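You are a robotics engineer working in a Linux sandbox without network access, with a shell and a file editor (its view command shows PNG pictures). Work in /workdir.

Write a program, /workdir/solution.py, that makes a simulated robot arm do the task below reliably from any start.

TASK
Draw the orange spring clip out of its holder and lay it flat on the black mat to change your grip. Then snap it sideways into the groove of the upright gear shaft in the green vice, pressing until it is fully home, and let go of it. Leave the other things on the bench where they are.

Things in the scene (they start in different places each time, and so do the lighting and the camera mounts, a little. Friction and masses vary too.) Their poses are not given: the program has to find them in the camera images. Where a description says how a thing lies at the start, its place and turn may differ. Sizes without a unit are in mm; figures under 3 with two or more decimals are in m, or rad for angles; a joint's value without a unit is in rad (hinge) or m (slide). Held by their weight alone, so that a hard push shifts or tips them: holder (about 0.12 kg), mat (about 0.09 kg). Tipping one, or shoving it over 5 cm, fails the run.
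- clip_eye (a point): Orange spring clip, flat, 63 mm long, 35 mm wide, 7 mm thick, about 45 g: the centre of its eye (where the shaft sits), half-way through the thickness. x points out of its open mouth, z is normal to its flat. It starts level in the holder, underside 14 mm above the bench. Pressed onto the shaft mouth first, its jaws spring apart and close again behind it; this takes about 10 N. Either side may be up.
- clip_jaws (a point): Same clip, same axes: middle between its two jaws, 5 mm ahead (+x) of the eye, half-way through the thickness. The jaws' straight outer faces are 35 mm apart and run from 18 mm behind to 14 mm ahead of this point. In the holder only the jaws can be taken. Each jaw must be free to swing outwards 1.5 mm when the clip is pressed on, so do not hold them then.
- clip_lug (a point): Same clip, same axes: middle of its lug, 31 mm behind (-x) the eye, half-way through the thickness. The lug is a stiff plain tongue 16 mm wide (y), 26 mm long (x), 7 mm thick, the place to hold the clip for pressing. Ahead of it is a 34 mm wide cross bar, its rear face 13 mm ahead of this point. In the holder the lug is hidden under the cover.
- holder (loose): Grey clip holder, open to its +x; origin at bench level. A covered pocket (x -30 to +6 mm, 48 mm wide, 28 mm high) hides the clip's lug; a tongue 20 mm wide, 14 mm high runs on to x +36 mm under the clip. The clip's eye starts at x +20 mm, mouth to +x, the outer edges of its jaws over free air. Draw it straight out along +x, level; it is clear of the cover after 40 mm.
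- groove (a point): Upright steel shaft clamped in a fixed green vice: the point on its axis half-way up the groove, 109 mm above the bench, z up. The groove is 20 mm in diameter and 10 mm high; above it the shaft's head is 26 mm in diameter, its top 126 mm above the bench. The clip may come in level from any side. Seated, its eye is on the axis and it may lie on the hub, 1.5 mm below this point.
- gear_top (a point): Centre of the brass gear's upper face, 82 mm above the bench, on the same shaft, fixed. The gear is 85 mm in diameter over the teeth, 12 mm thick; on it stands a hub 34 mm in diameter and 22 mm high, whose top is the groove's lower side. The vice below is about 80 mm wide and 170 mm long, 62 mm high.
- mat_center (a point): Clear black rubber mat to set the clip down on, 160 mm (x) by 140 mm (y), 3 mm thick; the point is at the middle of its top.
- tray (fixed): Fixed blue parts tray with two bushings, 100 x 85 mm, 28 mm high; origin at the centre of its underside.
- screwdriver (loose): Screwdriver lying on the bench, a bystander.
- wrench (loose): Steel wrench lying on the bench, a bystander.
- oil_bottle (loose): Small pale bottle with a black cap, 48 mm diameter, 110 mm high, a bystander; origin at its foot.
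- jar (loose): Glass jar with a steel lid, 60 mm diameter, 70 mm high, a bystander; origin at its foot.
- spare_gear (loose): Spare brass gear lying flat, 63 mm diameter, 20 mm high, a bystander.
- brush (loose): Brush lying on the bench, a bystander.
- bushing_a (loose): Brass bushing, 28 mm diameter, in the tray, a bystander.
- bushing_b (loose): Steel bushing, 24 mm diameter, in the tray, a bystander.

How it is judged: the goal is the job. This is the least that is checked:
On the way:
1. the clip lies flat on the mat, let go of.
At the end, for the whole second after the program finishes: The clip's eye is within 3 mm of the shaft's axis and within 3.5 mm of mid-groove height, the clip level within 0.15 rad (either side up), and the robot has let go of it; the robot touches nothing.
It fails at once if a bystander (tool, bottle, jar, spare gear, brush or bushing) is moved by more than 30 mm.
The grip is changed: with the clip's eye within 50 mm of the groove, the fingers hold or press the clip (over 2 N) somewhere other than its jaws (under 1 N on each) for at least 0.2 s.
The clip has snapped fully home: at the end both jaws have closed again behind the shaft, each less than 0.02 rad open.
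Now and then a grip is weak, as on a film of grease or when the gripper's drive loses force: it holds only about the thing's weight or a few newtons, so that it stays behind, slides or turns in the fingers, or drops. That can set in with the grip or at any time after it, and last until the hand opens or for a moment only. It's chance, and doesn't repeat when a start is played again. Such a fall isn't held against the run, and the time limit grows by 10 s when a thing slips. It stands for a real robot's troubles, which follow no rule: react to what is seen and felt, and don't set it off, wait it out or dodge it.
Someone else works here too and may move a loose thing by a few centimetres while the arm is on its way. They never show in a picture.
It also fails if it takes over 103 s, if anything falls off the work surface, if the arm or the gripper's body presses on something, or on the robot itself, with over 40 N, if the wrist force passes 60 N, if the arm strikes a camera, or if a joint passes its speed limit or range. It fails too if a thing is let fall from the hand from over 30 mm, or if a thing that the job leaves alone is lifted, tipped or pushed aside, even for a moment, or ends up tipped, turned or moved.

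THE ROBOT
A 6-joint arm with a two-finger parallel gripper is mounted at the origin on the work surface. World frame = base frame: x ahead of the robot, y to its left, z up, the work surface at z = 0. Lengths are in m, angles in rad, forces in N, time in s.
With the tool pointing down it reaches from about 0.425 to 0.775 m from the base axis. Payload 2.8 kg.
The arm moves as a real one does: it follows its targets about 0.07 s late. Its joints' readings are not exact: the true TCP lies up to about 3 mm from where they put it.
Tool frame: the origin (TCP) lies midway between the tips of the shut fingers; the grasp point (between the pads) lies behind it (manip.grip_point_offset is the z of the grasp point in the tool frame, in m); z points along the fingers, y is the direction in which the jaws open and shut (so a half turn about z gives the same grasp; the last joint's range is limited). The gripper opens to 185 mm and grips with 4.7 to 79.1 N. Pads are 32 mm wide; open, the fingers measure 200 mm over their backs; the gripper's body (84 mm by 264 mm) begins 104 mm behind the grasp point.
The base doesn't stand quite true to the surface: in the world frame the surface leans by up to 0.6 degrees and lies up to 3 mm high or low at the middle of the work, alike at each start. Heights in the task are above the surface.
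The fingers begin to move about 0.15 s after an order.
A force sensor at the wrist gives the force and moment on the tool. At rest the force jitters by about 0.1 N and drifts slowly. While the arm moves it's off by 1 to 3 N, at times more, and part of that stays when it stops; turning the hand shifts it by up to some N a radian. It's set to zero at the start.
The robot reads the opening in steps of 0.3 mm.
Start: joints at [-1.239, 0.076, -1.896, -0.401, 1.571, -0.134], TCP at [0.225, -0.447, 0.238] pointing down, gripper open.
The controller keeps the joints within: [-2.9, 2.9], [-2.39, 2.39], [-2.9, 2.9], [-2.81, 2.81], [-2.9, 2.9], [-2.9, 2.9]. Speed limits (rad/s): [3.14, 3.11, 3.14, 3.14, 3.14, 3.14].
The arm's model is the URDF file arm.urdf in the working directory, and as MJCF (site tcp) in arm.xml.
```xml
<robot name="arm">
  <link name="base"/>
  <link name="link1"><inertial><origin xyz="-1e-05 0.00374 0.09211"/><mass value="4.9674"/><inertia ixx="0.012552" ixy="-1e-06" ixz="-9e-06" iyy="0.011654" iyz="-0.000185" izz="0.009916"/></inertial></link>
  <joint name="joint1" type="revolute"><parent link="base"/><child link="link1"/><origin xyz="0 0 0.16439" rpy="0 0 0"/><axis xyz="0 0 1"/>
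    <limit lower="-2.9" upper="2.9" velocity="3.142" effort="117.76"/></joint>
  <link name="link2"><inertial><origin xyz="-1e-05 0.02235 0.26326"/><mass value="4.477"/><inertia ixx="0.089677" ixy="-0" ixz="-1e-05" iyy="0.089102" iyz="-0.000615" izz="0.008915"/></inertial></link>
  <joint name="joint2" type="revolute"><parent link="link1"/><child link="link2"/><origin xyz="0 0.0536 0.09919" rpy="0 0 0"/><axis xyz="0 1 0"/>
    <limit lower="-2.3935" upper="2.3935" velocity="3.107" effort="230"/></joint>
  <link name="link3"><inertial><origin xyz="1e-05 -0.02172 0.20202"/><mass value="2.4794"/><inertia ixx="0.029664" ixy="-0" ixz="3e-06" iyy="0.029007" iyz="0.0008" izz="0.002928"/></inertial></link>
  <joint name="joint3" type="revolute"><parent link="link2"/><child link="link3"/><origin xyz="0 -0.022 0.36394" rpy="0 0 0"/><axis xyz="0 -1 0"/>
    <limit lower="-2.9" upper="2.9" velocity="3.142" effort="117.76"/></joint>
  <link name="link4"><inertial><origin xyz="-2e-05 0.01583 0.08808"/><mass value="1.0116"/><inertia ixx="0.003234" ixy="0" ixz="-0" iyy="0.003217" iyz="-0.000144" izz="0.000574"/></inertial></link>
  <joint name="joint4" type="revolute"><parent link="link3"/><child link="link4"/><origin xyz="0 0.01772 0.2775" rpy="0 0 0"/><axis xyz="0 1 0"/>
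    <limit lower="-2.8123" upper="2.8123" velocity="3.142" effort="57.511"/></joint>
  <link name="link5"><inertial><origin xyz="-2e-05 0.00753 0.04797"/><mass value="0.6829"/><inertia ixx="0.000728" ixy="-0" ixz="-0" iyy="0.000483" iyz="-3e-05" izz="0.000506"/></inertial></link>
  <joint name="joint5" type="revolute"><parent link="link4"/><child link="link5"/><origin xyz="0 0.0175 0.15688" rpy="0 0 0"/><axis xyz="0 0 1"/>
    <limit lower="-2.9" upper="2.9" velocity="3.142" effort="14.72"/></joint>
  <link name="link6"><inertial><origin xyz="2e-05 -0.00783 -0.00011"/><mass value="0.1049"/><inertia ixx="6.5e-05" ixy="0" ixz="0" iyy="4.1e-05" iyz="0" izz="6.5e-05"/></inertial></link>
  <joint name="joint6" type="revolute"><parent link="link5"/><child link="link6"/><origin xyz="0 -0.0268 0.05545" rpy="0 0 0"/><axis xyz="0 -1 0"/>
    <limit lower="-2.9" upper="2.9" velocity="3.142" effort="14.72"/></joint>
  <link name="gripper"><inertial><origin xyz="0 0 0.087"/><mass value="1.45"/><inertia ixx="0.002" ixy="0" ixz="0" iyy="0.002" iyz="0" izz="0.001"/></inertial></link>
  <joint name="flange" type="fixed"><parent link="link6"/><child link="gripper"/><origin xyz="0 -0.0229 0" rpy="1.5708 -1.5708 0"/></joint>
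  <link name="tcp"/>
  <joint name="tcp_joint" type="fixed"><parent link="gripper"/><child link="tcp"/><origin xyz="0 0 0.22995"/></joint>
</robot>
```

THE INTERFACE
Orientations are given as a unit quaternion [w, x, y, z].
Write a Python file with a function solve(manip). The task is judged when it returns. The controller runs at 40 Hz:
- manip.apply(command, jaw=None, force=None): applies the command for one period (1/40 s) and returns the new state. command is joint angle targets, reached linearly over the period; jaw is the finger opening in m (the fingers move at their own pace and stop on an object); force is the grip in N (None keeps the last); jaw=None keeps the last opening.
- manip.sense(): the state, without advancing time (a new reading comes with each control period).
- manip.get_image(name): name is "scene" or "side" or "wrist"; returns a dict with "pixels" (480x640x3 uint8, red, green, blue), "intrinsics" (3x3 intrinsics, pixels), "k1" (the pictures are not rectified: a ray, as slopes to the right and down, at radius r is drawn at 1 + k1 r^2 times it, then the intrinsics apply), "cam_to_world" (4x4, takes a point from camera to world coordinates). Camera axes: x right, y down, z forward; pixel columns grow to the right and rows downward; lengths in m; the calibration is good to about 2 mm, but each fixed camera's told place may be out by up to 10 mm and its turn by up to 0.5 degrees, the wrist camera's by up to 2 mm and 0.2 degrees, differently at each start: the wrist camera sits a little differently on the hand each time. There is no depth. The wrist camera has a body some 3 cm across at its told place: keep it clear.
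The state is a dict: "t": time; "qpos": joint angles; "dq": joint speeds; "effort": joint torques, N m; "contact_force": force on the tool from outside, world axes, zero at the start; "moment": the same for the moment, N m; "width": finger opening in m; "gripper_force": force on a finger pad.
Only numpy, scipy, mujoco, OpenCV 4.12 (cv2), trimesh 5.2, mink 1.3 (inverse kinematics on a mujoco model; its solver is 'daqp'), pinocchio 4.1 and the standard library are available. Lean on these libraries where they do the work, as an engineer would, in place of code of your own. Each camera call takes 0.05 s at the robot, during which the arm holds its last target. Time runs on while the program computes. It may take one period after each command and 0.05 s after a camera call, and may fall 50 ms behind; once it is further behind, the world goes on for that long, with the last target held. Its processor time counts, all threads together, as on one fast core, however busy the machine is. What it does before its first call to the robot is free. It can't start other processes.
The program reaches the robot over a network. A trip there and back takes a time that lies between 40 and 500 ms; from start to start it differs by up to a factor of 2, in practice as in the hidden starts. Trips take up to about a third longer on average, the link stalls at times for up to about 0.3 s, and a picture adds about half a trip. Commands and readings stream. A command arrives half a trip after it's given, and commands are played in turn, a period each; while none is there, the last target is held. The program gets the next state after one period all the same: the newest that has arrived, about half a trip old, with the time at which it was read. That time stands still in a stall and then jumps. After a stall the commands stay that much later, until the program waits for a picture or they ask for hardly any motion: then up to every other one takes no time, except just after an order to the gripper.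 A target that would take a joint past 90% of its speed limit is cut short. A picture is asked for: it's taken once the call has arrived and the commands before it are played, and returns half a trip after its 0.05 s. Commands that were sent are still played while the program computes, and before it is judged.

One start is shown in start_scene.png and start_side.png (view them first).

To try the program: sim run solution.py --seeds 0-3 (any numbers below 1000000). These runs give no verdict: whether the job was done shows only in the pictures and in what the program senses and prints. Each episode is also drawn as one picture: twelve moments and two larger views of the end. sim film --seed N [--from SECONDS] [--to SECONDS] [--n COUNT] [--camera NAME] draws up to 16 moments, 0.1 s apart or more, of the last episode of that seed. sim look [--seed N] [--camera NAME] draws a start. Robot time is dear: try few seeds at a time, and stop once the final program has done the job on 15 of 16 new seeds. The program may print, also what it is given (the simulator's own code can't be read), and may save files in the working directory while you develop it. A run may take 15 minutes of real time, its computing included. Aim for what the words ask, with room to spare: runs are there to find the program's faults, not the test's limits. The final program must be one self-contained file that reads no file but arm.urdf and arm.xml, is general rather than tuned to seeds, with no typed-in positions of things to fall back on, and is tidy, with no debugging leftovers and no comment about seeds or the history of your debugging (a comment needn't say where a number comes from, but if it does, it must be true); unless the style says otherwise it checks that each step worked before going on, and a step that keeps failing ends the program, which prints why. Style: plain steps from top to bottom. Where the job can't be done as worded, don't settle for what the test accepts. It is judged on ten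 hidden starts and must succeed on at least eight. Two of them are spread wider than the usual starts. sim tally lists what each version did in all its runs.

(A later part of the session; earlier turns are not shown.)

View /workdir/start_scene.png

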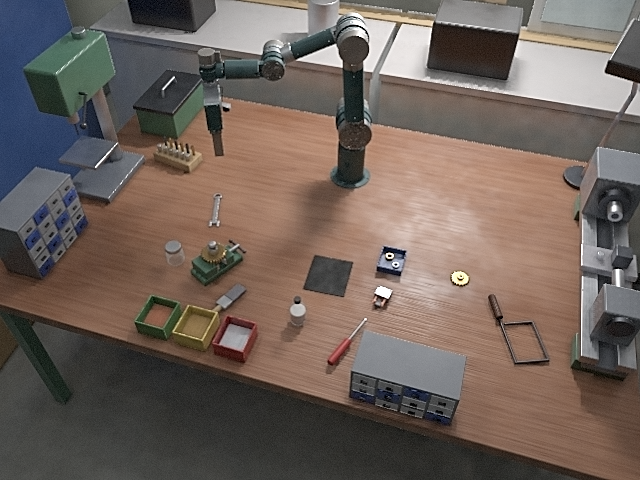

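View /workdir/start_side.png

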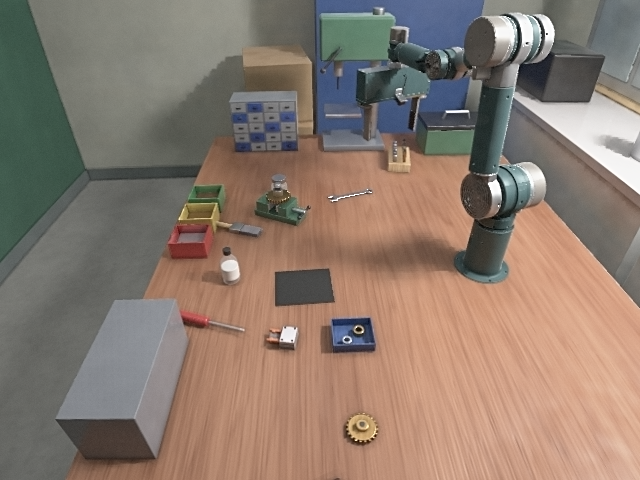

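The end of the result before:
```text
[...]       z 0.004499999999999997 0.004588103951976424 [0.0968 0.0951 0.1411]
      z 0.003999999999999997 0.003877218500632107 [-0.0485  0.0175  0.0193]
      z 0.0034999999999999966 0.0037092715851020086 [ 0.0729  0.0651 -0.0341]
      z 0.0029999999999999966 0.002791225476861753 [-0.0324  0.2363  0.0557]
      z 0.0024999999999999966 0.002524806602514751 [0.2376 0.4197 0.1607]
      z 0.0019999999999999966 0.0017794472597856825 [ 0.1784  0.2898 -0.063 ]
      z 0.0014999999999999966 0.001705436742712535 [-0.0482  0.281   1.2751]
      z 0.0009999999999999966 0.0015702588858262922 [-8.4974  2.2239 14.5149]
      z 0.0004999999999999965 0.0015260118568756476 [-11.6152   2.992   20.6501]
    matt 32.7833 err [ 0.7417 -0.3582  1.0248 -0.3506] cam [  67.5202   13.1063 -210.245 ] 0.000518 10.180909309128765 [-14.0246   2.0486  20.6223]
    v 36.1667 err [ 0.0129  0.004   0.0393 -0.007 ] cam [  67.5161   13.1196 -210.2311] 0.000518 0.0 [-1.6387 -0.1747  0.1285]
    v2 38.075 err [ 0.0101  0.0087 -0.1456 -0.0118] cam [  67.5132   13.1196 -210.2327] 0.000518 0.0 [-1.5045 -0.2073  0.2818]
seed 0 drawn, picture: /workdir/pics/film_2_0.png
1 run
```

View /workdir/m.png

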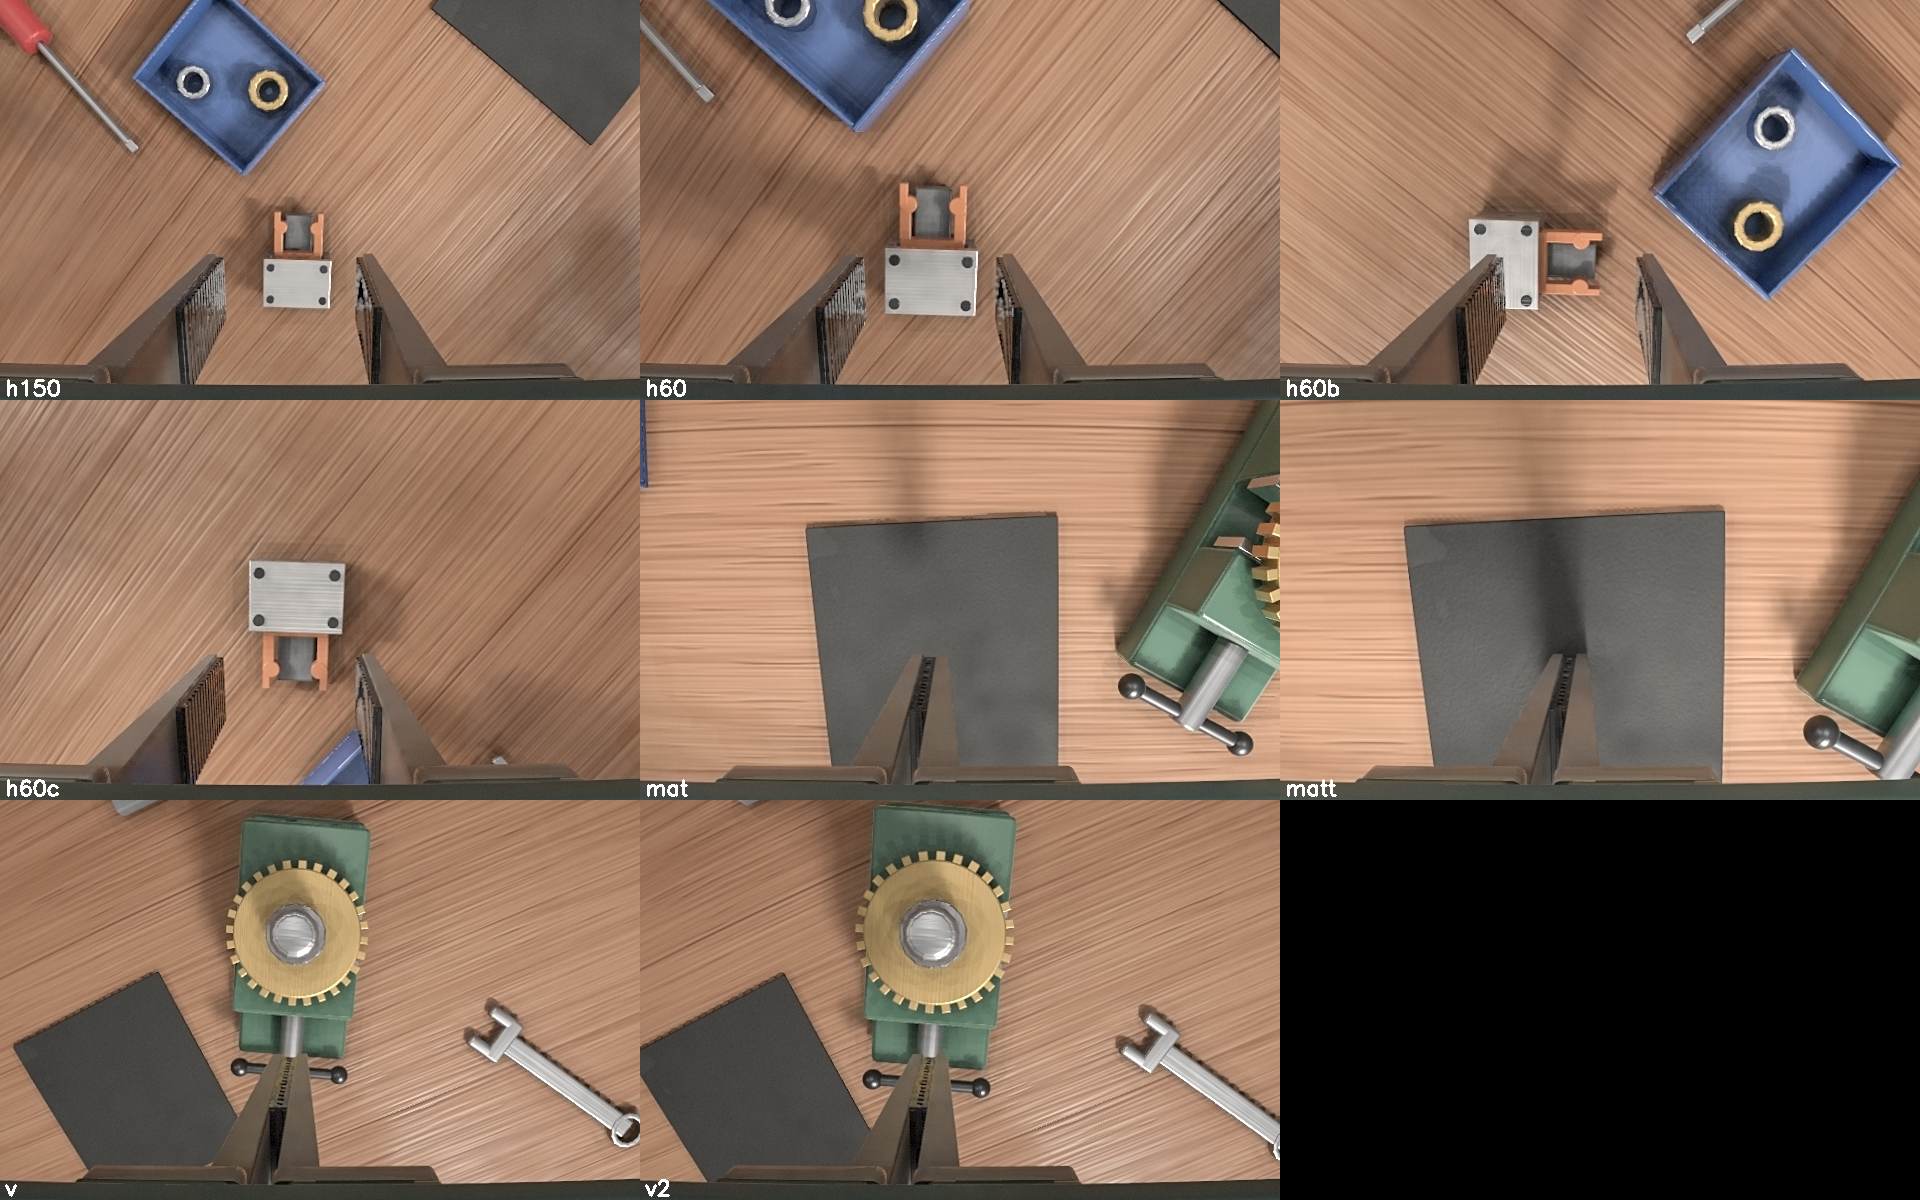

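```bash
cd /workdir; cat > top.py <<'E'
import cv2,numpy as np,pickle
def top(im,c,yaw,z,half,res):
    g=np.arange(-half,half+res/2,res);X,Y=np.meshgrid(g,-g)
    P=np.stack([c[0]+X*np.cos(yaw)-Y*np.sin(yaw),c[1]+X*np.sin(yaw)+Y*np.cos(yaw),X*0+z],-1)
    T=im['cam_to_world'];p=(P-T[:3,3])@T[:3,:3];n=p[...,:2]/p[...,2:];n=n*(1+im['k1']*(n**2).sum(-1,keepdims=True));K=im['intrinsics']
    uv=(n*K[0,0]+K[:2,2]).astype('f4');return cv2.remap(im['pixels'],uv[...,0],uv[...,1],cv2.INTER_CUBIC)
def grid(I,step):
    I=I[...,::-1].copy();h=I.shape[0]//2
    for k in range(-20,21):
        for l in range(-20,21): cv2.circle(I,(h+k*step,h+l*step),1 if k or l else 3,(0,255,0),-1)
    return I
E
python -c "
from top import *
o,_=pickle.load(open('d/probe2.pkl','rb'))
A=[grid(top(o[k],[.53,.196],-.885,.0195,.048,.00015),67) for k in ['h60','h60b','h60c']]
B=[grid(top(o['h60'],[.53,.196],-.885,.0265,.128,.0004),25)]+[grid(top(o[k],[.546,-.238],0,.1025,.048,.00015),67) for k in ['v','v2']]
cv2.imwrite('m.png',np.vstack([np.hstack(A),np.hstack(B)]))"
```

View /workdir/m.png

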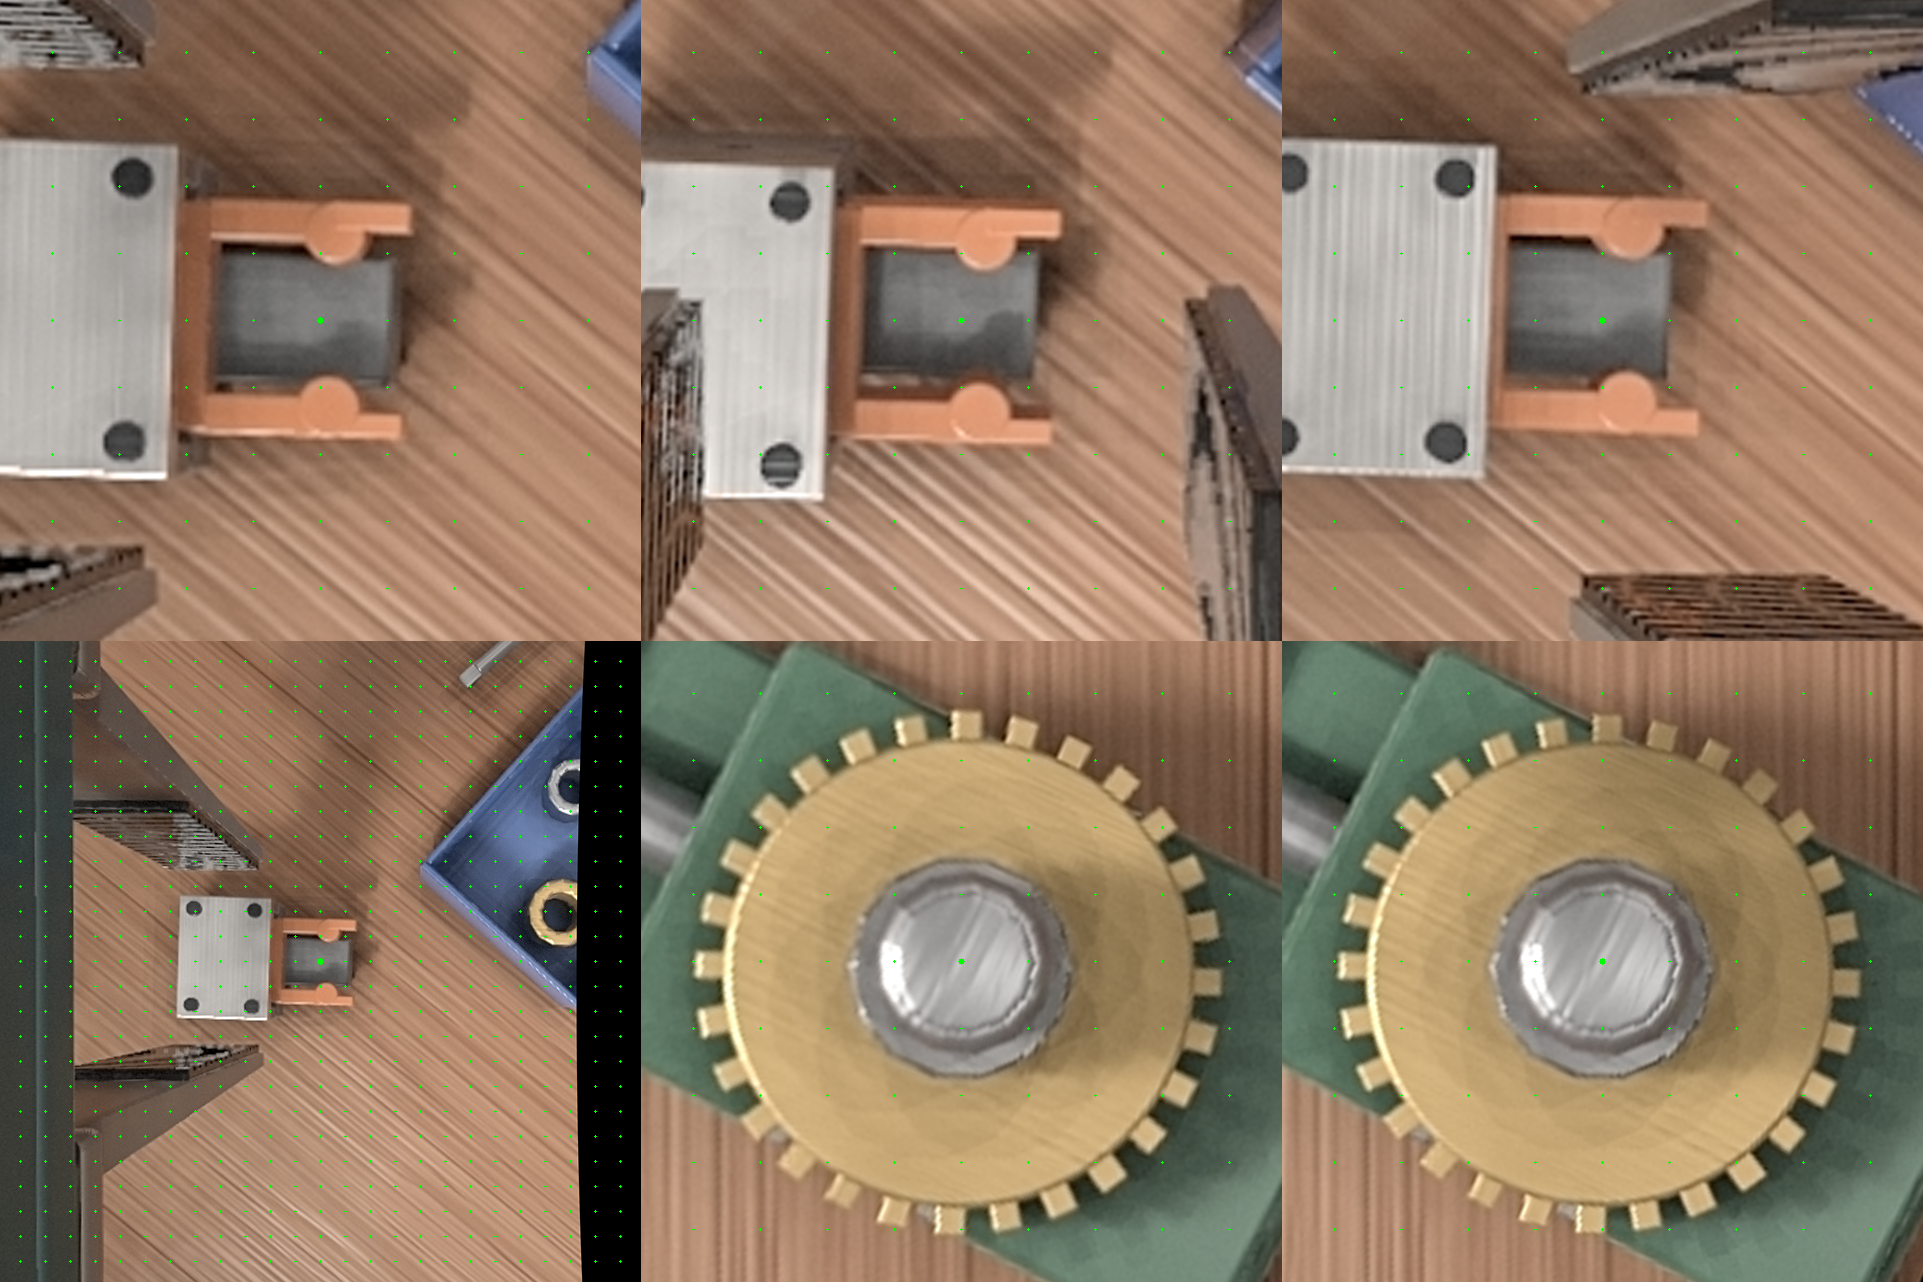

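```bash
cd /workdir; rm pics/look*; for s in $(seq 1 24); do f=$(sim look --seed $s --camera side | awk '{print $2}'); mv $f d/side_$s.png; done; python -c "
from top import *
o=pickle.load(open('d/probe.pkl','rb'))['side']
I=[]
for s in range(1,25):
    o['pixels']=cv2.imread(f'd/side_{s}.png');t=top(o,[.6,.05],-np.pi/2,.015,.5,.0016)[165:-165];I.append(cv2.putText(t.copy(),str(s),(5,20),0,.7,(255,255,255),2))
cv2.imwrite('m.png',np.vstack([np.hstack(I[i:i+3]) for i in range(0,24,3)]))"
```

View /workdir/m.png

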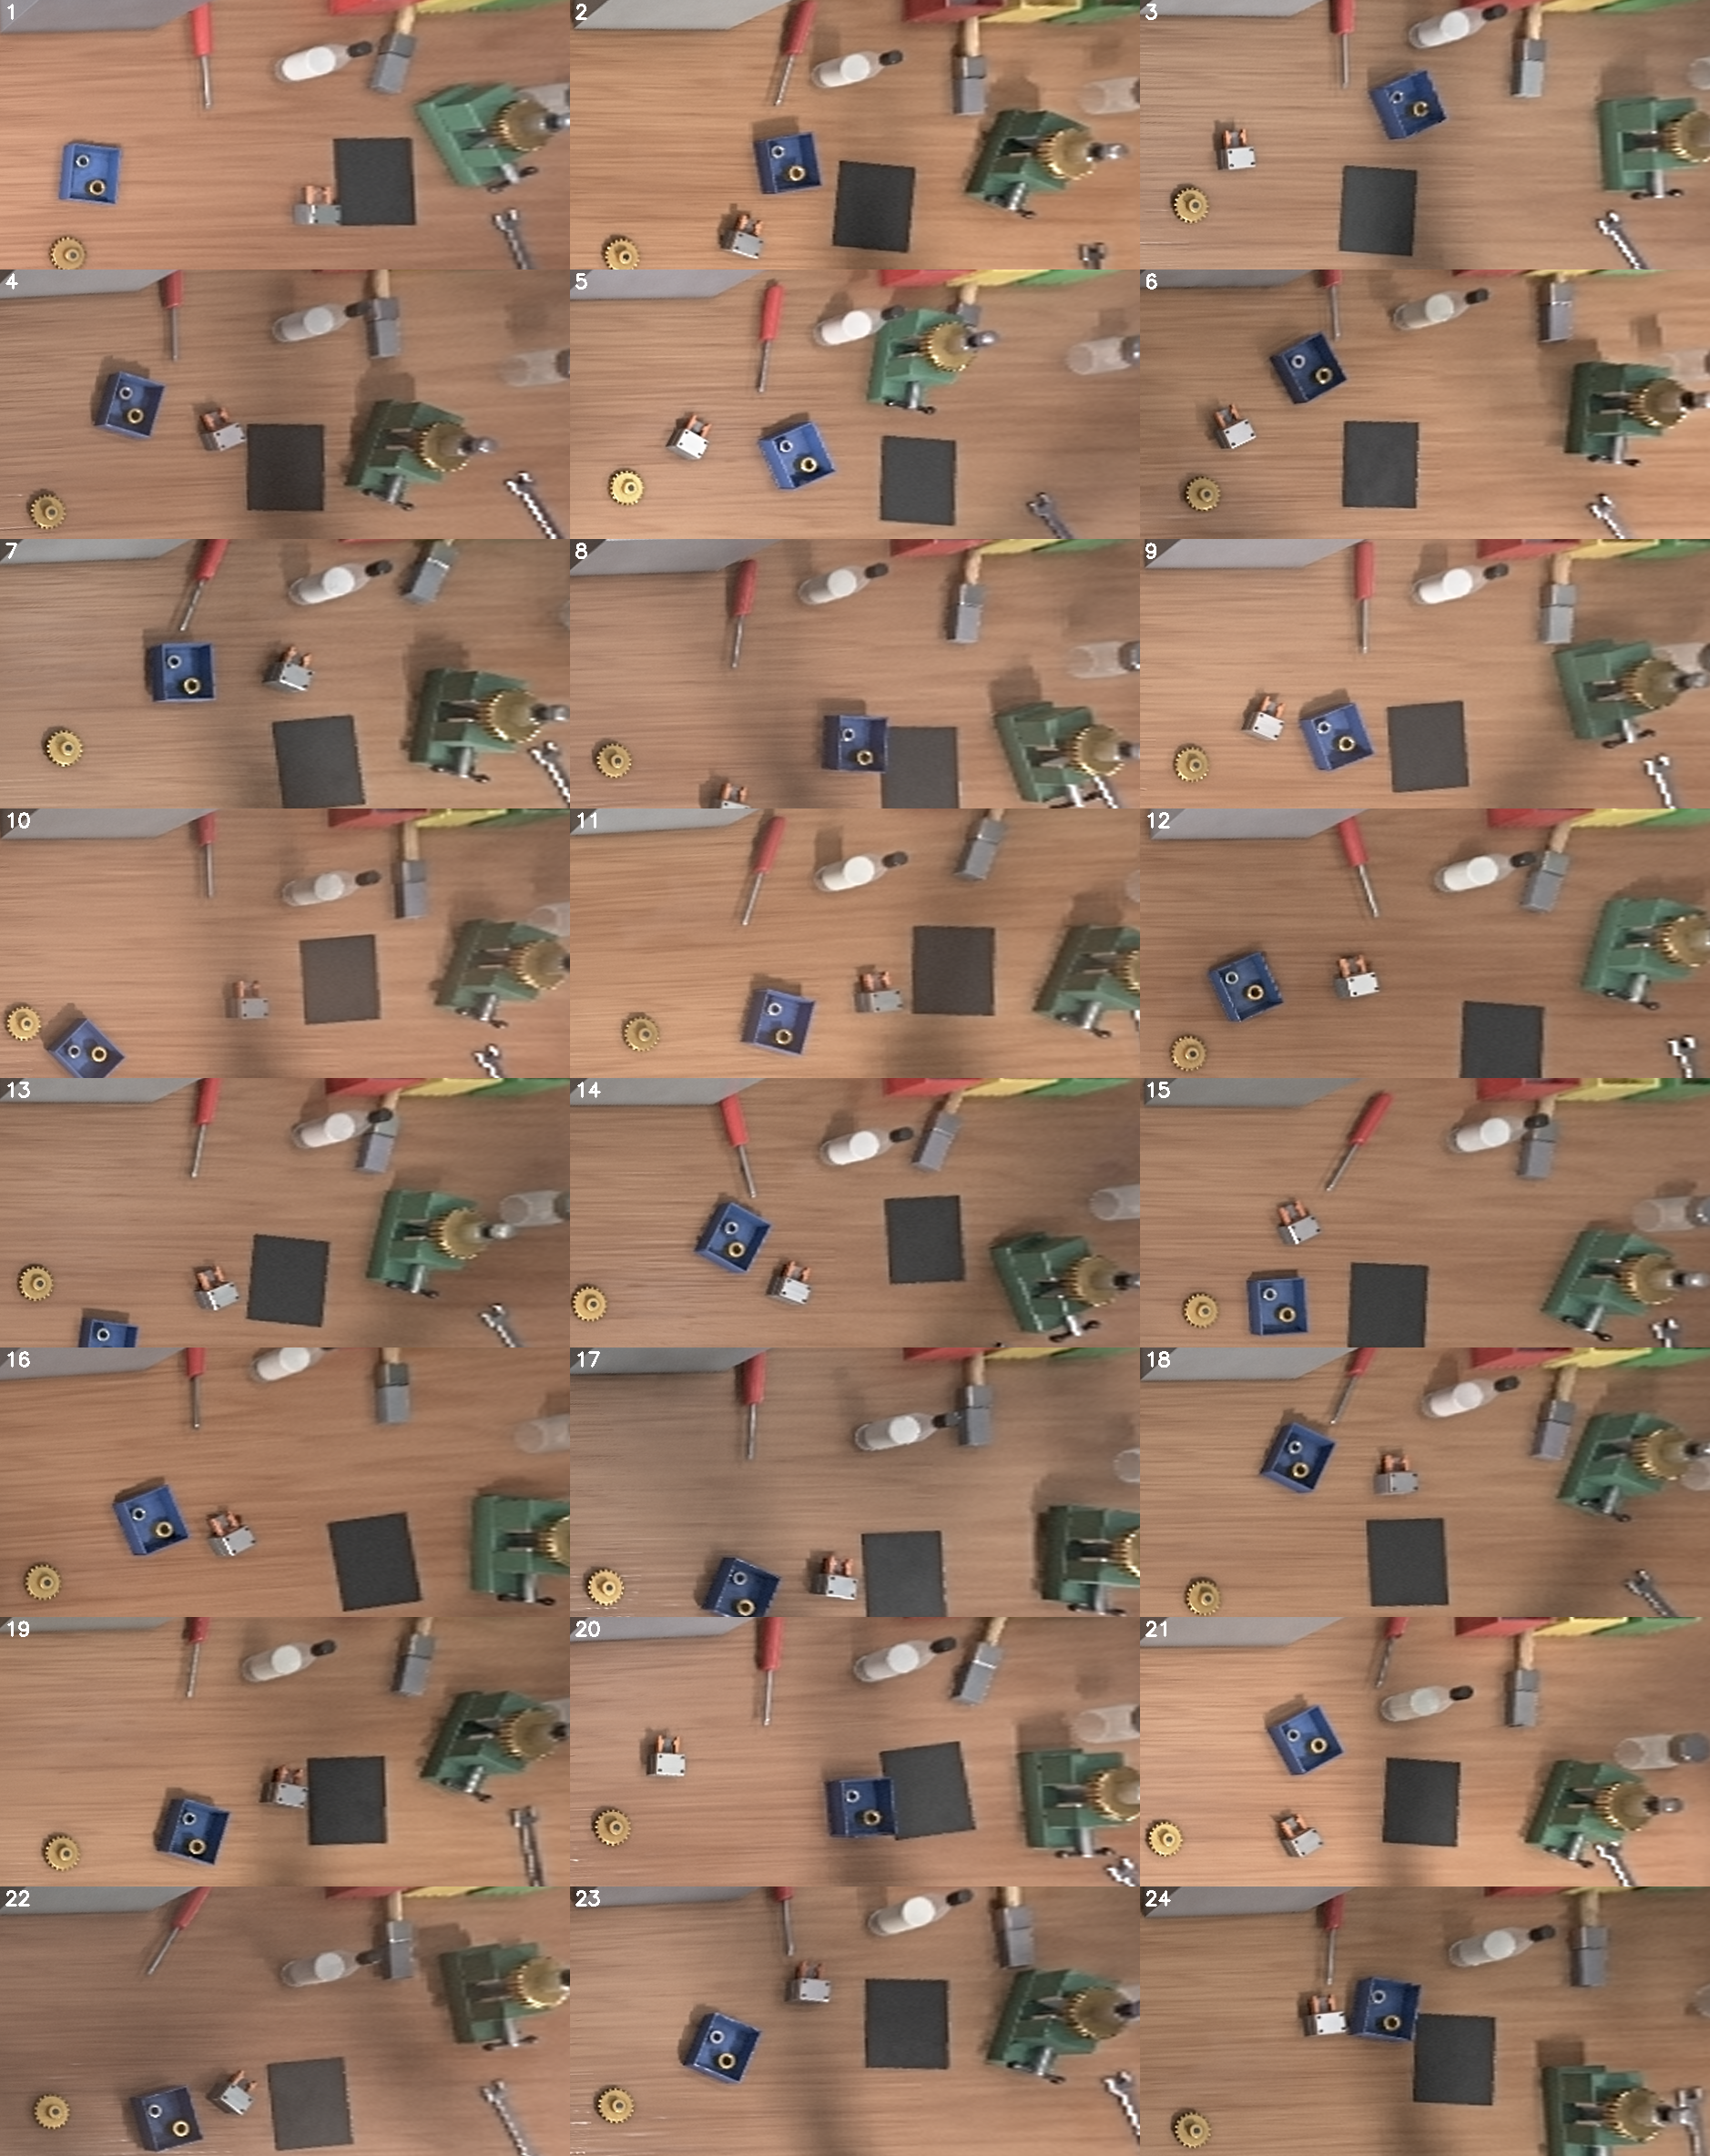

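```bash
cd /workdir; cat > core.py <<'E'
"""Draw the spring clip from its holder, regrip it on the mat and snap it onto the shaft.

Things are found with the wrist camera by matching flat patterns, and heights by touch.
A pose is (x, y, z, yaw) in metres and radians; the tool always points straight down.
"""
from collections import namedtuple

import cv2
import mink
import mujoco
import numpy as np
from scipy.optimize import minimize

cv2.setNumThreads(1)

MM = 0.001
PERIOD = 1 / 40


class StepFailed(Exception):
    """A step did not have the effect it should have had."""


# ---------------------------------------------------------------- poses

def wrap(angle):
    return (angle + np.pi) % (2 * np.pi) - np.pi


def bearing(vector):
    return np.arctan2(vector[1], vector[0])


def shifted(pose, ahead=0.0, left=0.0, up=0.0):
    """The pose moved along its own axes."""
    c, s = np.cos(pose[3]), np.sin(pose[3])
    return pose + np.array([c * ahead - s * left, s * ahead + c * left, up, 0.0])


def relative(pose, origin):
    """The pose as seen from origin: ahead, left, up, turn."""
    c, s = np.cos(origin[3]), np.sin(origin[3])
    x, y, z, turn = pose - origin
    return np.array([c * x + s * y, c * y - s * x, z, wrap(turn)])


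def at_height(pose, z):
    return np.array([pose[0], pose[1], z, pose[3]])


def facing(pose, yaw):
    return np.array([*pose[:3], yaw])


# ---------------------------------------------------------------- vision

Match = namedtuple("Match", "pose score")


def orange(r, g, b):
    return np.clip(r - g, 0, 90)


def brass(r, g, b):
    return np.clip((np.minimum(r, g) - b) / (r + g + 20), 0, 0.15)


def black(r, g, b):
    top = np.maximum(np.maximum(r, g), b)
    return -np.clip(top - np.minimum(np.minimum(r, g), b) + 0.25 * top, 0, 80)


class Pattern:
    """What a flat thing looks like from above in one colour measure.

    look(x, y) gives the expected value at a point in mm from the thing's origin, NaN where
    it doesn't matter. reach bounds the pattern, grain is the detail that is compared, and
    period is the turn after which it looks the same (0 for a round thing).
    """

    def __init__(self, colour, look, reach, grain, period=2 * np.pi):
        self.colour, self.look, self.reach, self.grain, self.period = colour, look, reach, grain, period
        x, y = np.meshgrid(*[np.arange(-reach, reach + grain / 2, grain)] * 2)
        values = self.draw(x, y, grain)
        used = np.isfinite(values)
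        self.x, self.y, self.values = x[used] * MM, y[used] * MM, values[used]
        self.cell = 2 * grain
        x, y = np.meshgrid(*[np.arange(-(reach // self.cell), reach // self.cell + 1) * self.cell] * 2)
        self.stamps = []
        for yaw in np.arange(0, period, np.pi / 18) if period else [0.0]:
            c, s = np.cos(yaw), np.sin(yaw)
            stamp = self.draw(c * x + s * y, c * y - s * x, self.cell)
            self.stamps.append((yaw, np.nan_to_num(stamp - np.nanmean(stamp)).astype(np.float32)))

    def draw(self, x, y, blur):
        steps = np.linspace(-0.5, 0.5, 5) * blur
        return np.mean([self.look(x + i, y + j) for i in steps for j in steps], axis=0)


def box(x, y, x0, x1, half_width):
    return (x >= x0) & (x <= x1) & (abs(y) <= half_width)


def clip_outline(x, y):
    jaws = box(x, abs(y) - 15, -13, 19, 2.5) | (np.hypot(x - 8, abs(y) - 13) <= 4.5)
    return jaws | box(x, y, -18, -10.3, 17) | box(x, y, -44, -18, 8)


def clip_look(x, y):
    return np.where(box(x, y, -50, 25, 23), clip_outline(x, y), np.nan)


def jaws_look(x, y):
    return np.where(box(x, y, -13, 24, 22), clip_outline(x, y), np.nan)


def holder_look(x, y):
    cover, tongue = box(x, y, -50, -14, 24), box(x, y, -14, 16, 10)
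    value = np.select([cover, clip_outline(x, y), tongue], [0.0, 1.0, 0.0], 0.55)
    return np.where(box(x, y, -57, 26, 30), value, np.nan)


def mat_look(x, y):
    return np.where(box(x, y, -98, 98, 88), box(x, y, -80, 80, 70), np.nan)


def gear_look(x, y):
    r = np.hypot(x, y)
    return np.where((r > 24) & (r < 56), r < 40, np.nan)


def hub_look(x, y):
    r = np.hypot(x, y)
    return np.where((r > 10) & (r < 23), r > 16.7, np.nan)


CLIP = Pattern(orange, clip_look, reach=56, grain=1.0)
JAWS = Pattern(orange, jaws_look, reach=32, grain=0.8)
HOLDER = Pattern(orange, holder_look, reach=65, grain=1.25)
MAT = Pattern(black, mat_look, reach=132, grain=3.0, period=np.pi)
GEAR = Pattern(brass, gear_look, reach=56, grain=2.0, period=0)
HUB = Pattern(brass, hub_look, reach=24, grain=0.6, period=0)


class View:
    """One picture from the wrist camera."""

    HAND_SLOPE = 0.29  # below this ray the gripper's body fills the picture

    def __init__(self, shot):
        self.channels = cv2.split(shot["pixels"].astype(np.float32))
        self.intrinsics, self.k1 = np.asarray(shot["intrinsics"]), shot["k1"]
        self.rotation, self.origin = shot["cam_to_world"][:3, :3], shot["cam_to_world"][:3, 3]
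        self.planes = {}

    def sample(self, colour, x, y, z):
        """The colour measure at world points (2-D arrays), NaN where they are out of sight."""
        if colour not in self.planes:
            self.planes[colour] = cv2.GaussianBlur(colour(*self.channels).astype(np.float32), (0, 0), 0.8)
        rays = (np.stack([x, y, np.broadcast_to(z, x.shape)], axis=-1) - self.origin) @ self.rotation
        slopes = rays[..., :2] / rays[..., 2:]
        radius2 = (slopes ** 2).sum(axis=-1, keepdims=True)
        pixels = slopes * (1 + self.k1 * radius2) * self.intrinsics.diagonal()[:2] + self.intrinsics[:2, 2]
        values = cv2.remap(self.planes[colour], pixels.astype(np.float32), None, cv2.INTER_LINEAR,
                           borderMode=cv2.BORDER_CONSTANT, borderValue=np.nan)
        values[(slopes[..., 1] > self.HAND_SLOPE) | (radius2[..., 0] > 1.2)] = np.nan
        return values

    def score(self, pattern, pose):
        """Correlation between the picture and the pattern laid at pose."""
        c, s = np.cos(pose[3]), np.sin(pose[3])
        x, y = pose[0] + c * pattern.x - s * pattern.y, pose[1] + s * pattern.x + c * pattern.y
        seen = self.sample(pattern.colour, x[None], y[None], pose[2])[0]
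        visible = np.isfinite(seen)
        if visible.mean() < 0.6:
            return 0.0
        a, b = seen[visible] - seen[visible].mean(), pattern.values[visible] - pattern.values[visible].mean()
        return a @ b / (np.linalg.norm(a) * np.linalg.norm(b) + 1e-9)

    def refine(self, pattern, pose):
        """The best match close to pose, at the same height."""
        size = pattern.grain * MM
        axes = np.array([[size, 0, 0, 0], [0, size, 0, 0], [0, 0, 0, 0.04]])[:3 if pattern.period else 2]
        start = np.zeros(len(axes))
        best = minimize(lambda step: -self.score(pattern, pose + step @ axes), start, method="Nelder-Mead",
                        options={"initial_simplex": np.vstack([start, np.eye(len(axes))]),
                                 "xatol": 0.05, "fatol": 1e-3, "maxfev": 120})
        return Match(pose + best.x @ axes, -best.fun)

    def find(self, pattern, near, radius, turn=np.pi):
        """The best match at the height of near, within radius and turn of it."""
        cell = pattern.cell * MM
        count = int(radius / cell) + len(pattern.stamps[0][1]) // 2
        offsets = np.arange(-count, count + 1) * cell
        plane = self.sample(pattern.colour, *np.meshgrid(near[0] + offsets, near[1] + offsets), near[2])
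        if np.isnan(plane).all():
            return Match(near, 0.0)
        plane = np.nan_to_num(plane - np.nanmedian(plane))
        guesses = []
        for yaw, stamp in pattern.stamps:
            if abs(wrap(yaw - near[3])) <= turn:
                _, peak, _, (i, j) = cv2.minMaxLoc(cv2.matchTemplate(plane, stamp, cv2.TM_CCORR))
                middle = len(stamp) // 2
                pose = np.array([near[0] + offsets[i + middle], near[1] + offsets[j + middle], near[2], yaw])
                guesses.append(Match(pose, self.score(pattern, pose)))
        return self.refine(pattern, best_of(guesses).pose)


def best_of(matches):
    return max(matches, key=lambda match: match.score)


# ---------------------------------------------------------------- the arm

class Arm:
    """Straight-line motion, guarded motion, the gripper and the wrist camera."""

    def __init__(self, manip):
        model = mujoco.MjModel.from_xml_path("arm.xml")
        self.target, self.reading = mink.Configuration(model), mink.Configuration(model)
        self.task = mink.FrameTask("tcp", "site", position_cost=1.0, orientation_cost=0.3)
        self.manip = manip
        self.state = manip.sense()
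        self.target.update(self.state["qpos"])
        self.pose = self.measured()

    def measured(self):
        """The tool's pose according to the latest joint readings."""
        self.reading.update(self.state["qpos"])
        tool = self.reading.get_transform_frame_to_world("tcp", "site").as_matrix()
        return np.array([*tool[:3, 3], bearing(tool[:, 0])])

    def command(self, pose, **gripper):
        c, s = np.cos(pose[3]), np.sin(pose[3])
        self.task.set_target(mink.SE3.from_matrix(np.array(
            [[c, s, 0, pose[0]], [s, -c, 0, pose[1]], [0, 0, -1, pose[2]], [0, 0, 0, 1]])))
        for _ in range(2):
            self.target.integrate_inplace(mink.solve_ik(self.target, [self.task], 1.0, "daqp", 1e-6), 1.0)
        if np.linalg.norm(self.task.compute_error(self.target)) > 2 * MM:
            raise StepFailed("the place is out of the arm's reach")
        self.pose = pose
        self.state = self.manip.apply(self.target.q, **gripper)

    def wait(self, seconds):
        for _ in range(round(seconds / PERIOD)):
            self.command(self.pose)

    def wait_for(self, condition, seconds):
        for _ in range(round(seconds / PERIOD)):
            if condition():
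                return True
            self.command(self.pose)
        return False

    def move(self, goal, speed=0.35):
        """Smooth straight move at a mean speed of at most speed; the hand turns the way its joint allows."""
        outward = bearing(goal)
        start, way = self.pose, facing(goal, outward + wrap(goal[3] - outward)) - self.pose
        length = np.linalg.norm(way[:3])
        seconds = max(0.25, length / speed, 2.0 * np.sqrt(length), (abs(way[3]) + 2 * length) / 1.25)
        count = int(np.ceil(seconds / PERIOD))
        for u in np.arange(1, count + 1) / count:
            self.command(start + way * u ** 3 * (10 - 15 * u + 6 * u * u))

    def settle(self):
        """Wait until the readings, which come late, show the arm at rest on its target."""
        self.wait_for(lambda: np.linalg.norm((self.measured() - self.pose)[:3]) < 0.7 * MM
                      and np.abs(self.state["dq"]).max() < 0.01, 1.5)

    def force(self):
        """The wrist force, averaged over a few readings."""
        readings = []
        for _ in range(4):
            self.command(self.pose)
            readings.append(self.state["contact_force"])
        return np.mean(readings, axis=0)

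    def creep(self, goal, lead, limit, rest):
        """Go straight towards goal until the force against the motion passes limit.

        The target never runs more than lead ahead of the readings, which bounds the force
        however late they come. rest is the force reading without contact. Returns the
        measured pose at which the limit was passed, or None if the goal was reached.
        """
        start, length = self.pose, np.linalg.norm((goal - self.pose)[:3])
        direction = facing(goal - start, 0.0) / length
        sent, over, waited = 0.0, 0, 0.0
        while waited < 1.5:
            reached = (self.measured() - start) @ direction
            over = over + 1 if (rest - self.state["contact_force"]) @ direction[:3] > limit else 0
            if over == 2:
                return start + reached * direction
            if sent == length and reached > length - 0.3 * MM:
                return None
            advance = max(sent, min(length, reached + lead, sent + 2.5 * lead * PERIOD))
            waited = waited + PERIOD if advance == sent else 0.0
            sent = advance
            self.command(start + sent * direction)
        return None

    def touch_down(self, z, margin):
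        """Feel for a surface that should be met within margin of tool height z; returns that height."""
        self.move(at_height(self.pose, z + margin), speed=0.08)
        self.settle()
        contact = self.creep(at_height(self.pose, z - margin - 2 * MM), 1.0 * MM, 3.0, self.force())
        if contact is None:
            raise StepFailed("felt no surface where one should be")
        self.command(shifted(contact, up=0.5 * MM))
        return contact[2]

    def set_opening(self, width):
        self.command(self.pose, jaw=width)

    def open(self, width):
        self.set_opening(width)
        if not self.wait_for(lambda: abs(self.state["width"] - width) < 2 * MM, 3.0):
            raise StepFailed("the fingers did not open")

    def grip(self, width, force):
        """Close on something that should be width wide."""
        self.command(self.pose, jaw=0.0, force=force)
        self.wait_for(lambda: self.state["width"] < width + 1.5 * MM, 2.0)
        self.wait(0.3)
        if not self.holds(width):
            raise StepFailed(f"the fingers closed to {self.state['width'] / MM:.0f} mm, not {width / MM:.0f} mm")

    def holds(self, width):
        return abs(self.state["width"] - width) < 3 * MM

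    def look(self):
        self.wait(0.15)
        view = View(self.manip.get_image("wrist"))
        self.state = self.manip.sense()
        return view
E
cat > steps0.py <<'E'


def solve(manip):
    arm = Arm(manip)
    P = lambda n, m: print(f"{arm.state['t']:.1f}", n, np.round(m.pose[:3]*1000,1), round(m.pose[3],3), round(m.score,2))
    views=[]
    for y in (-0.27,0.02,0.31):
        arm.move(np.array([0.57,y,0.35,0.0])); views.append(arm.look())
    def scan(p,z): return best_of([v.find(p,np.array([0.57,v.origin[1],z,0]),0.26) for v in views])
    shaft,mat,clip=scan(GEAR,.082),scan(MAT,.003),scan(HOLDER,.021)
    P('gear',shaft);P('mat',mat);P('holder',clip)
    arm.set_opening(.048)
    arm.move(at_height(shifted(clip.pose,-.032),.07)); v=arm.look()
    P('holder',v.find(HOLDER,clip.pose,.06))
    clip=v.find(JAWS,at_height(clip.pose,.0175),.06,.8);P('jaws',clip)
    arm.set_opening(.016)
    arm.move(at_height(shifted(clip.pose,-.032),.05))
    z=arm.touch_down(.028,.006);print('cover',z,arm.state['t'])
    arm.move(shifted(arm.pose,up=.005));arm.open(.048)
    clip=arm.look().refine(JAWS,at_height(clip.pose,z-.0105));P('jaws',clip)
    arm.move(at_height(shifted(clip.pose,.006),z+.005))
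    arm.move(at_height(arm.pose,z-.015),.04);arm.grip(.035,20)
    v=arm.look();m=v.refine(JAWS,clip.pose);P('held',m);print(relative(m.pose,arm.pose),arm.state)
    arm.move(shifted(arm.pose,up=.0006))
    arm.move(shifted(arm.pose,.04),.04)
    m=arm.look().refine(CLIP,shifted(arm.pose,-.006,0,.0045));P('drawn',m);print(relative(m.pose,arm.pose))
    arm.move(shifted(arm.pose,up=.045))
    yaw=bearing(shaft.pose-mat.pose)
    arm.move(at_height(shifted(facing(mat.pose,yaw),.018),.06));v=arm.look()
    P('mat',v.find(MAT,mat.pose,.06));m=v.refine(CLIP,shifted(arm.pose,-.006,0,.0045));P('carried',m);print(relative(m.pose,arm.pose))
    z=arm.touch_down(z-.025,.004);print('mat',z,arm.state['t'])
    arm.open(.048);eye=at_height(shifted(arm.pose,-.006),z+.0035)
    arm.move(shifted(arm.pose,up=.025));arm.move(shifted(arm.pose,-.044))
    clip=arm.look().find(CLIP,eye,.04);P('on mat',clip)
    arm.move(at_height(shifted(clip.pose,-.037),z+.015))
    z=arm.touch_down(z,.002);print('mat',z,arm.state['t'])
    arm.grip(.016,70)
    arm.move(at_height(arm.pose,.14))
    hub=facing(at_height(shaft.pose,.104),yaw)
    arm.move(at_height(shifted(hub,-.077),.14));v=arm.look()
    m=v.refine(JAWS,shifted(arm.pose,.037,0,.003));P('held',m);print(relative(m.pose,arm.pose))
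    h=v.find(HUB,hub,.02);P('hub',h)
    r=relative(h.pose,facing(m.pose,yaw));print(r)
    base=shifted(arm.pose,r[0],r[1])
    arm.move(shifted(base,-.008))
    zz=arm.touch_down(z+.123,.005);print('head',zz,arm.state['t'])
    zz=arm.touch_down(zz,.0015);print('head',zz,arm.state['t'])
    arm.move(shifted(arm.pose,up=.003));arm.move(shifted(arm.pose,-.032));arm.move(at_height(arm.pose,zz-.0205),.05)
    v=arm.look()
    m=v.refine(JAWS,shifted(arm.pose,.037,0,.003));P('held',m);print(relative(m.pose,arm.pose))
    h=v.refine(HUB,at_height(h.pose,zz-.0225));P('hub',h)
    r=relative(h.pose,facing(m.pose,yaw));print(r)
    home=shifted(arm.pose,r[0],r[1])
    arm.move(shifted(home,-.034));arm.settle();rest=arm.force()
    print('press',arm.state['t'],home)
    print(arm.creep(shifted(home,-.002),.002,25,rest),arm.state['t'])
    c=arm.creep(shifted(home,.004),.001,12,rest);print(c,arm.state['t'],relative(c,home))
    arm.move(shifted(c,-.0006));arm.open(.04);arm.move(shifted(arm.pose,-.01));arm.move(shifted(arm.pose,-.02,0,.04))
    v=arm.look();P('end',v.refine(CLIP,at_height(facing(h.pose,yaw),zz-.019)));P('end',v.refine(HUB,h.pose))
E
cat > rec.py <<'E'


import pickle as _pk, os as _os, traceback as _tb
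_solve = solve
class _Rec:
    def __init__(s, m): s.m=m; s.im={}; s.log=[]; s.grip_point_offset=m.grip_point_offset
    def sense(s): return s.m.sense()
    def apply(s,q,**k):
        r=s.m.apply(q,**k); s.log.append((np.array(q),k,r)); return r
    def get_image(s,n):
        im=s.m.get_image(n); st=s.m.sense(); s.im['%d_%.0f'%(len(s.im),st['t'])]=dict(im,q=st['qpos']); return im
def solve(m):
    np.set_printoptions(precision=4,suppress=True,linewidth=170)
    r=_Rec(m)
    try: _solve(r)
    except Exception: print(_tb.format_exc()[-900:])
    finally:
        tag=_os.urandom(2).hex(); print('log',tag); _pk.dump((r.im,r.log),open(f'd/{tag}.pkl','wb'))
E
cat core.py steps0.py rec.py > dev.py; sim run dev.py --seeds 1-2
```

```text
seed 1: ran (27.68 s, 0.32 s of it while the program computed)
  peaks (forces smoothed over 0.04 s; joint_speed as a share of its limit): {'wrist_N': 32.65, 'joint_speed': 0.65}
  printed:
    5.8 gear [ 599.6 -273.7   82. ] 0.0 0.77
    5.8 mat [ 516.6 -125.5    3. ] -0.019 0.98
    5.8 holder [491.1  -0.8  21. ] -0.064 0.89
    8.1 holder [491.3  -1.1  21. ] -0.084 0.9
    8.1 jaws [491.3  -1.2  17.5] -0.07 0.78
    cover 0.026748122831710852 13.7417
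    15.4 jaws [490.9  -0.7  16.2] -0.067 0.72
    18.0 held [491.3   0.8  16.2] -0.067 0.74
    [-0.0057  0.0016  0.0045 -0.0001] {'t': 18.0333, 'qpos': array([-0.1371,  0.6183, -2.2721, -1.3194,  1.5708, -0.0704]), 'dq': array([-0.0006, -0.0005,  0.0009, -0.0011, -0.0021,  0.0011]), 'effort': array([  4.3836, -37.6049,   2.8504,  -8.2473,  -0.1803,   0.6399]), 'contact_force': array([ 0.6626,  1.6176, -0.4018]), 'moment': array([ 0.0171, -0.033 ,  0.033 ]), 'gripper_force': 19.999659284949303, 'width': 0.034447}
    20.0 drawn [530.9  -2.1  16.8] -0.064 0.7
    [-0.006   0.0013  0.0045  0.0025]
    22.2 mat [ 518.2 -125.2    3. ] -0.019 0.73
    22.2 carried [ 523.4 -133.5   64.5] -1.044 0.72
    [-0.0076  0.002   0.0045  0.0158]
    Traceback (most recent call last):
      File "/workdir/dev.py", line 408, in solve
        try: _solve(r)
             ~~~~~~^^^
      File "/workdir/dev.py", line 365, in solve
        z=arm.touch_down(z-.025,.004);print('mat',z,arm.state['t'])
      File "/workdir/dev.py", line 307, in touch_down
        raise StepFailed("felt no surface where one should be")
    program.StepFailed: felt no surface where one should be
    
    log 3dc2
seed 2: ran (29.73 s, 0.31 s of it while the program computed)
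  peaks (forces smoothed over 0.04 s; joint_speed as a share of its limit): {'wrist_N': 24.33, 'joint_speed': 0.69}; upsets: ['mat was moved 19 mm at 23.0 s']
  printed:
    6.1 gear [ 572.1 -252.1   82. ] 0.0 0.72
    6.1 mat [480.2 -14.4   3. ] 3.051 0.98
    6.1 holder [438.3 233.4  21. ] 5.994 0.85
    8.4 holder [438.5 233.3  21. ] 5.954 0.93
    8.4 jaws [438.6 233.5  17.5] 5.965 0.81
    cover 0.02742649409812606 14.75
    16.7 jaws [438.2 233.4  16.9] 5.976 0.78
    19.7 held [438.3 233.1  16.9] 5.978 0.77
    [-0.0059 -0.0003  0.0045  0.0017] {'t': 19.6583, 'qpos': array([ 0.3471,  0.6194, -2.2576, -1.3065,  1.5708,  0.6538]), 'dq': array([-0.0008, -0.0003, -0.0012, -0.0048, -0.0007,  0.0017]), 'effort': array([ -4.9866, -37.8507,   3.0021,  -8.1413,  -0.0881,  -0.8325]), 'contact_force': array([ 0.228 ,  0.5368, -0.437 ]), 'moment': array([ 0.0043, -0.0258,  0.001 ]), 'gripper_force': 19.999979810672812, 'width': 0.034447}
    21.8 drawn [475.2 221.3  17.5] -0.298 0.73
    [-0.007  -0.0004  0.0045  0.0088]
    24.2 mat [496.6 -22.4   3. ] -0.096 0.73
    24.2 carried [482.9 -26.8  64.5] -1.206 0.77
    [-0.0055 -0.002   0.0045 -0.0042]
    Traceback (most recent call last):
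      File "/workdir/dev.py", line 408, in solve
        try: _solve(r)
             ~~~~~~^^^
      File "/workdir/dev.py", line 365, in solve
        z=arm.touch_down(z-.025,.004);print('mat',z,arm.state['t'])
      File "/workdir/dev.py", line 307, in touch_down
        raise StepFailed("felt no surface where one should be")
    program.StepFailed: felt no surface where one should be
    
    log 92ae
seed 1 drawn, picture: /workdir/pics/film_4_1.png
seed 2 drawn, picture: /workdir/pics/film_4_2.png
2 run
```

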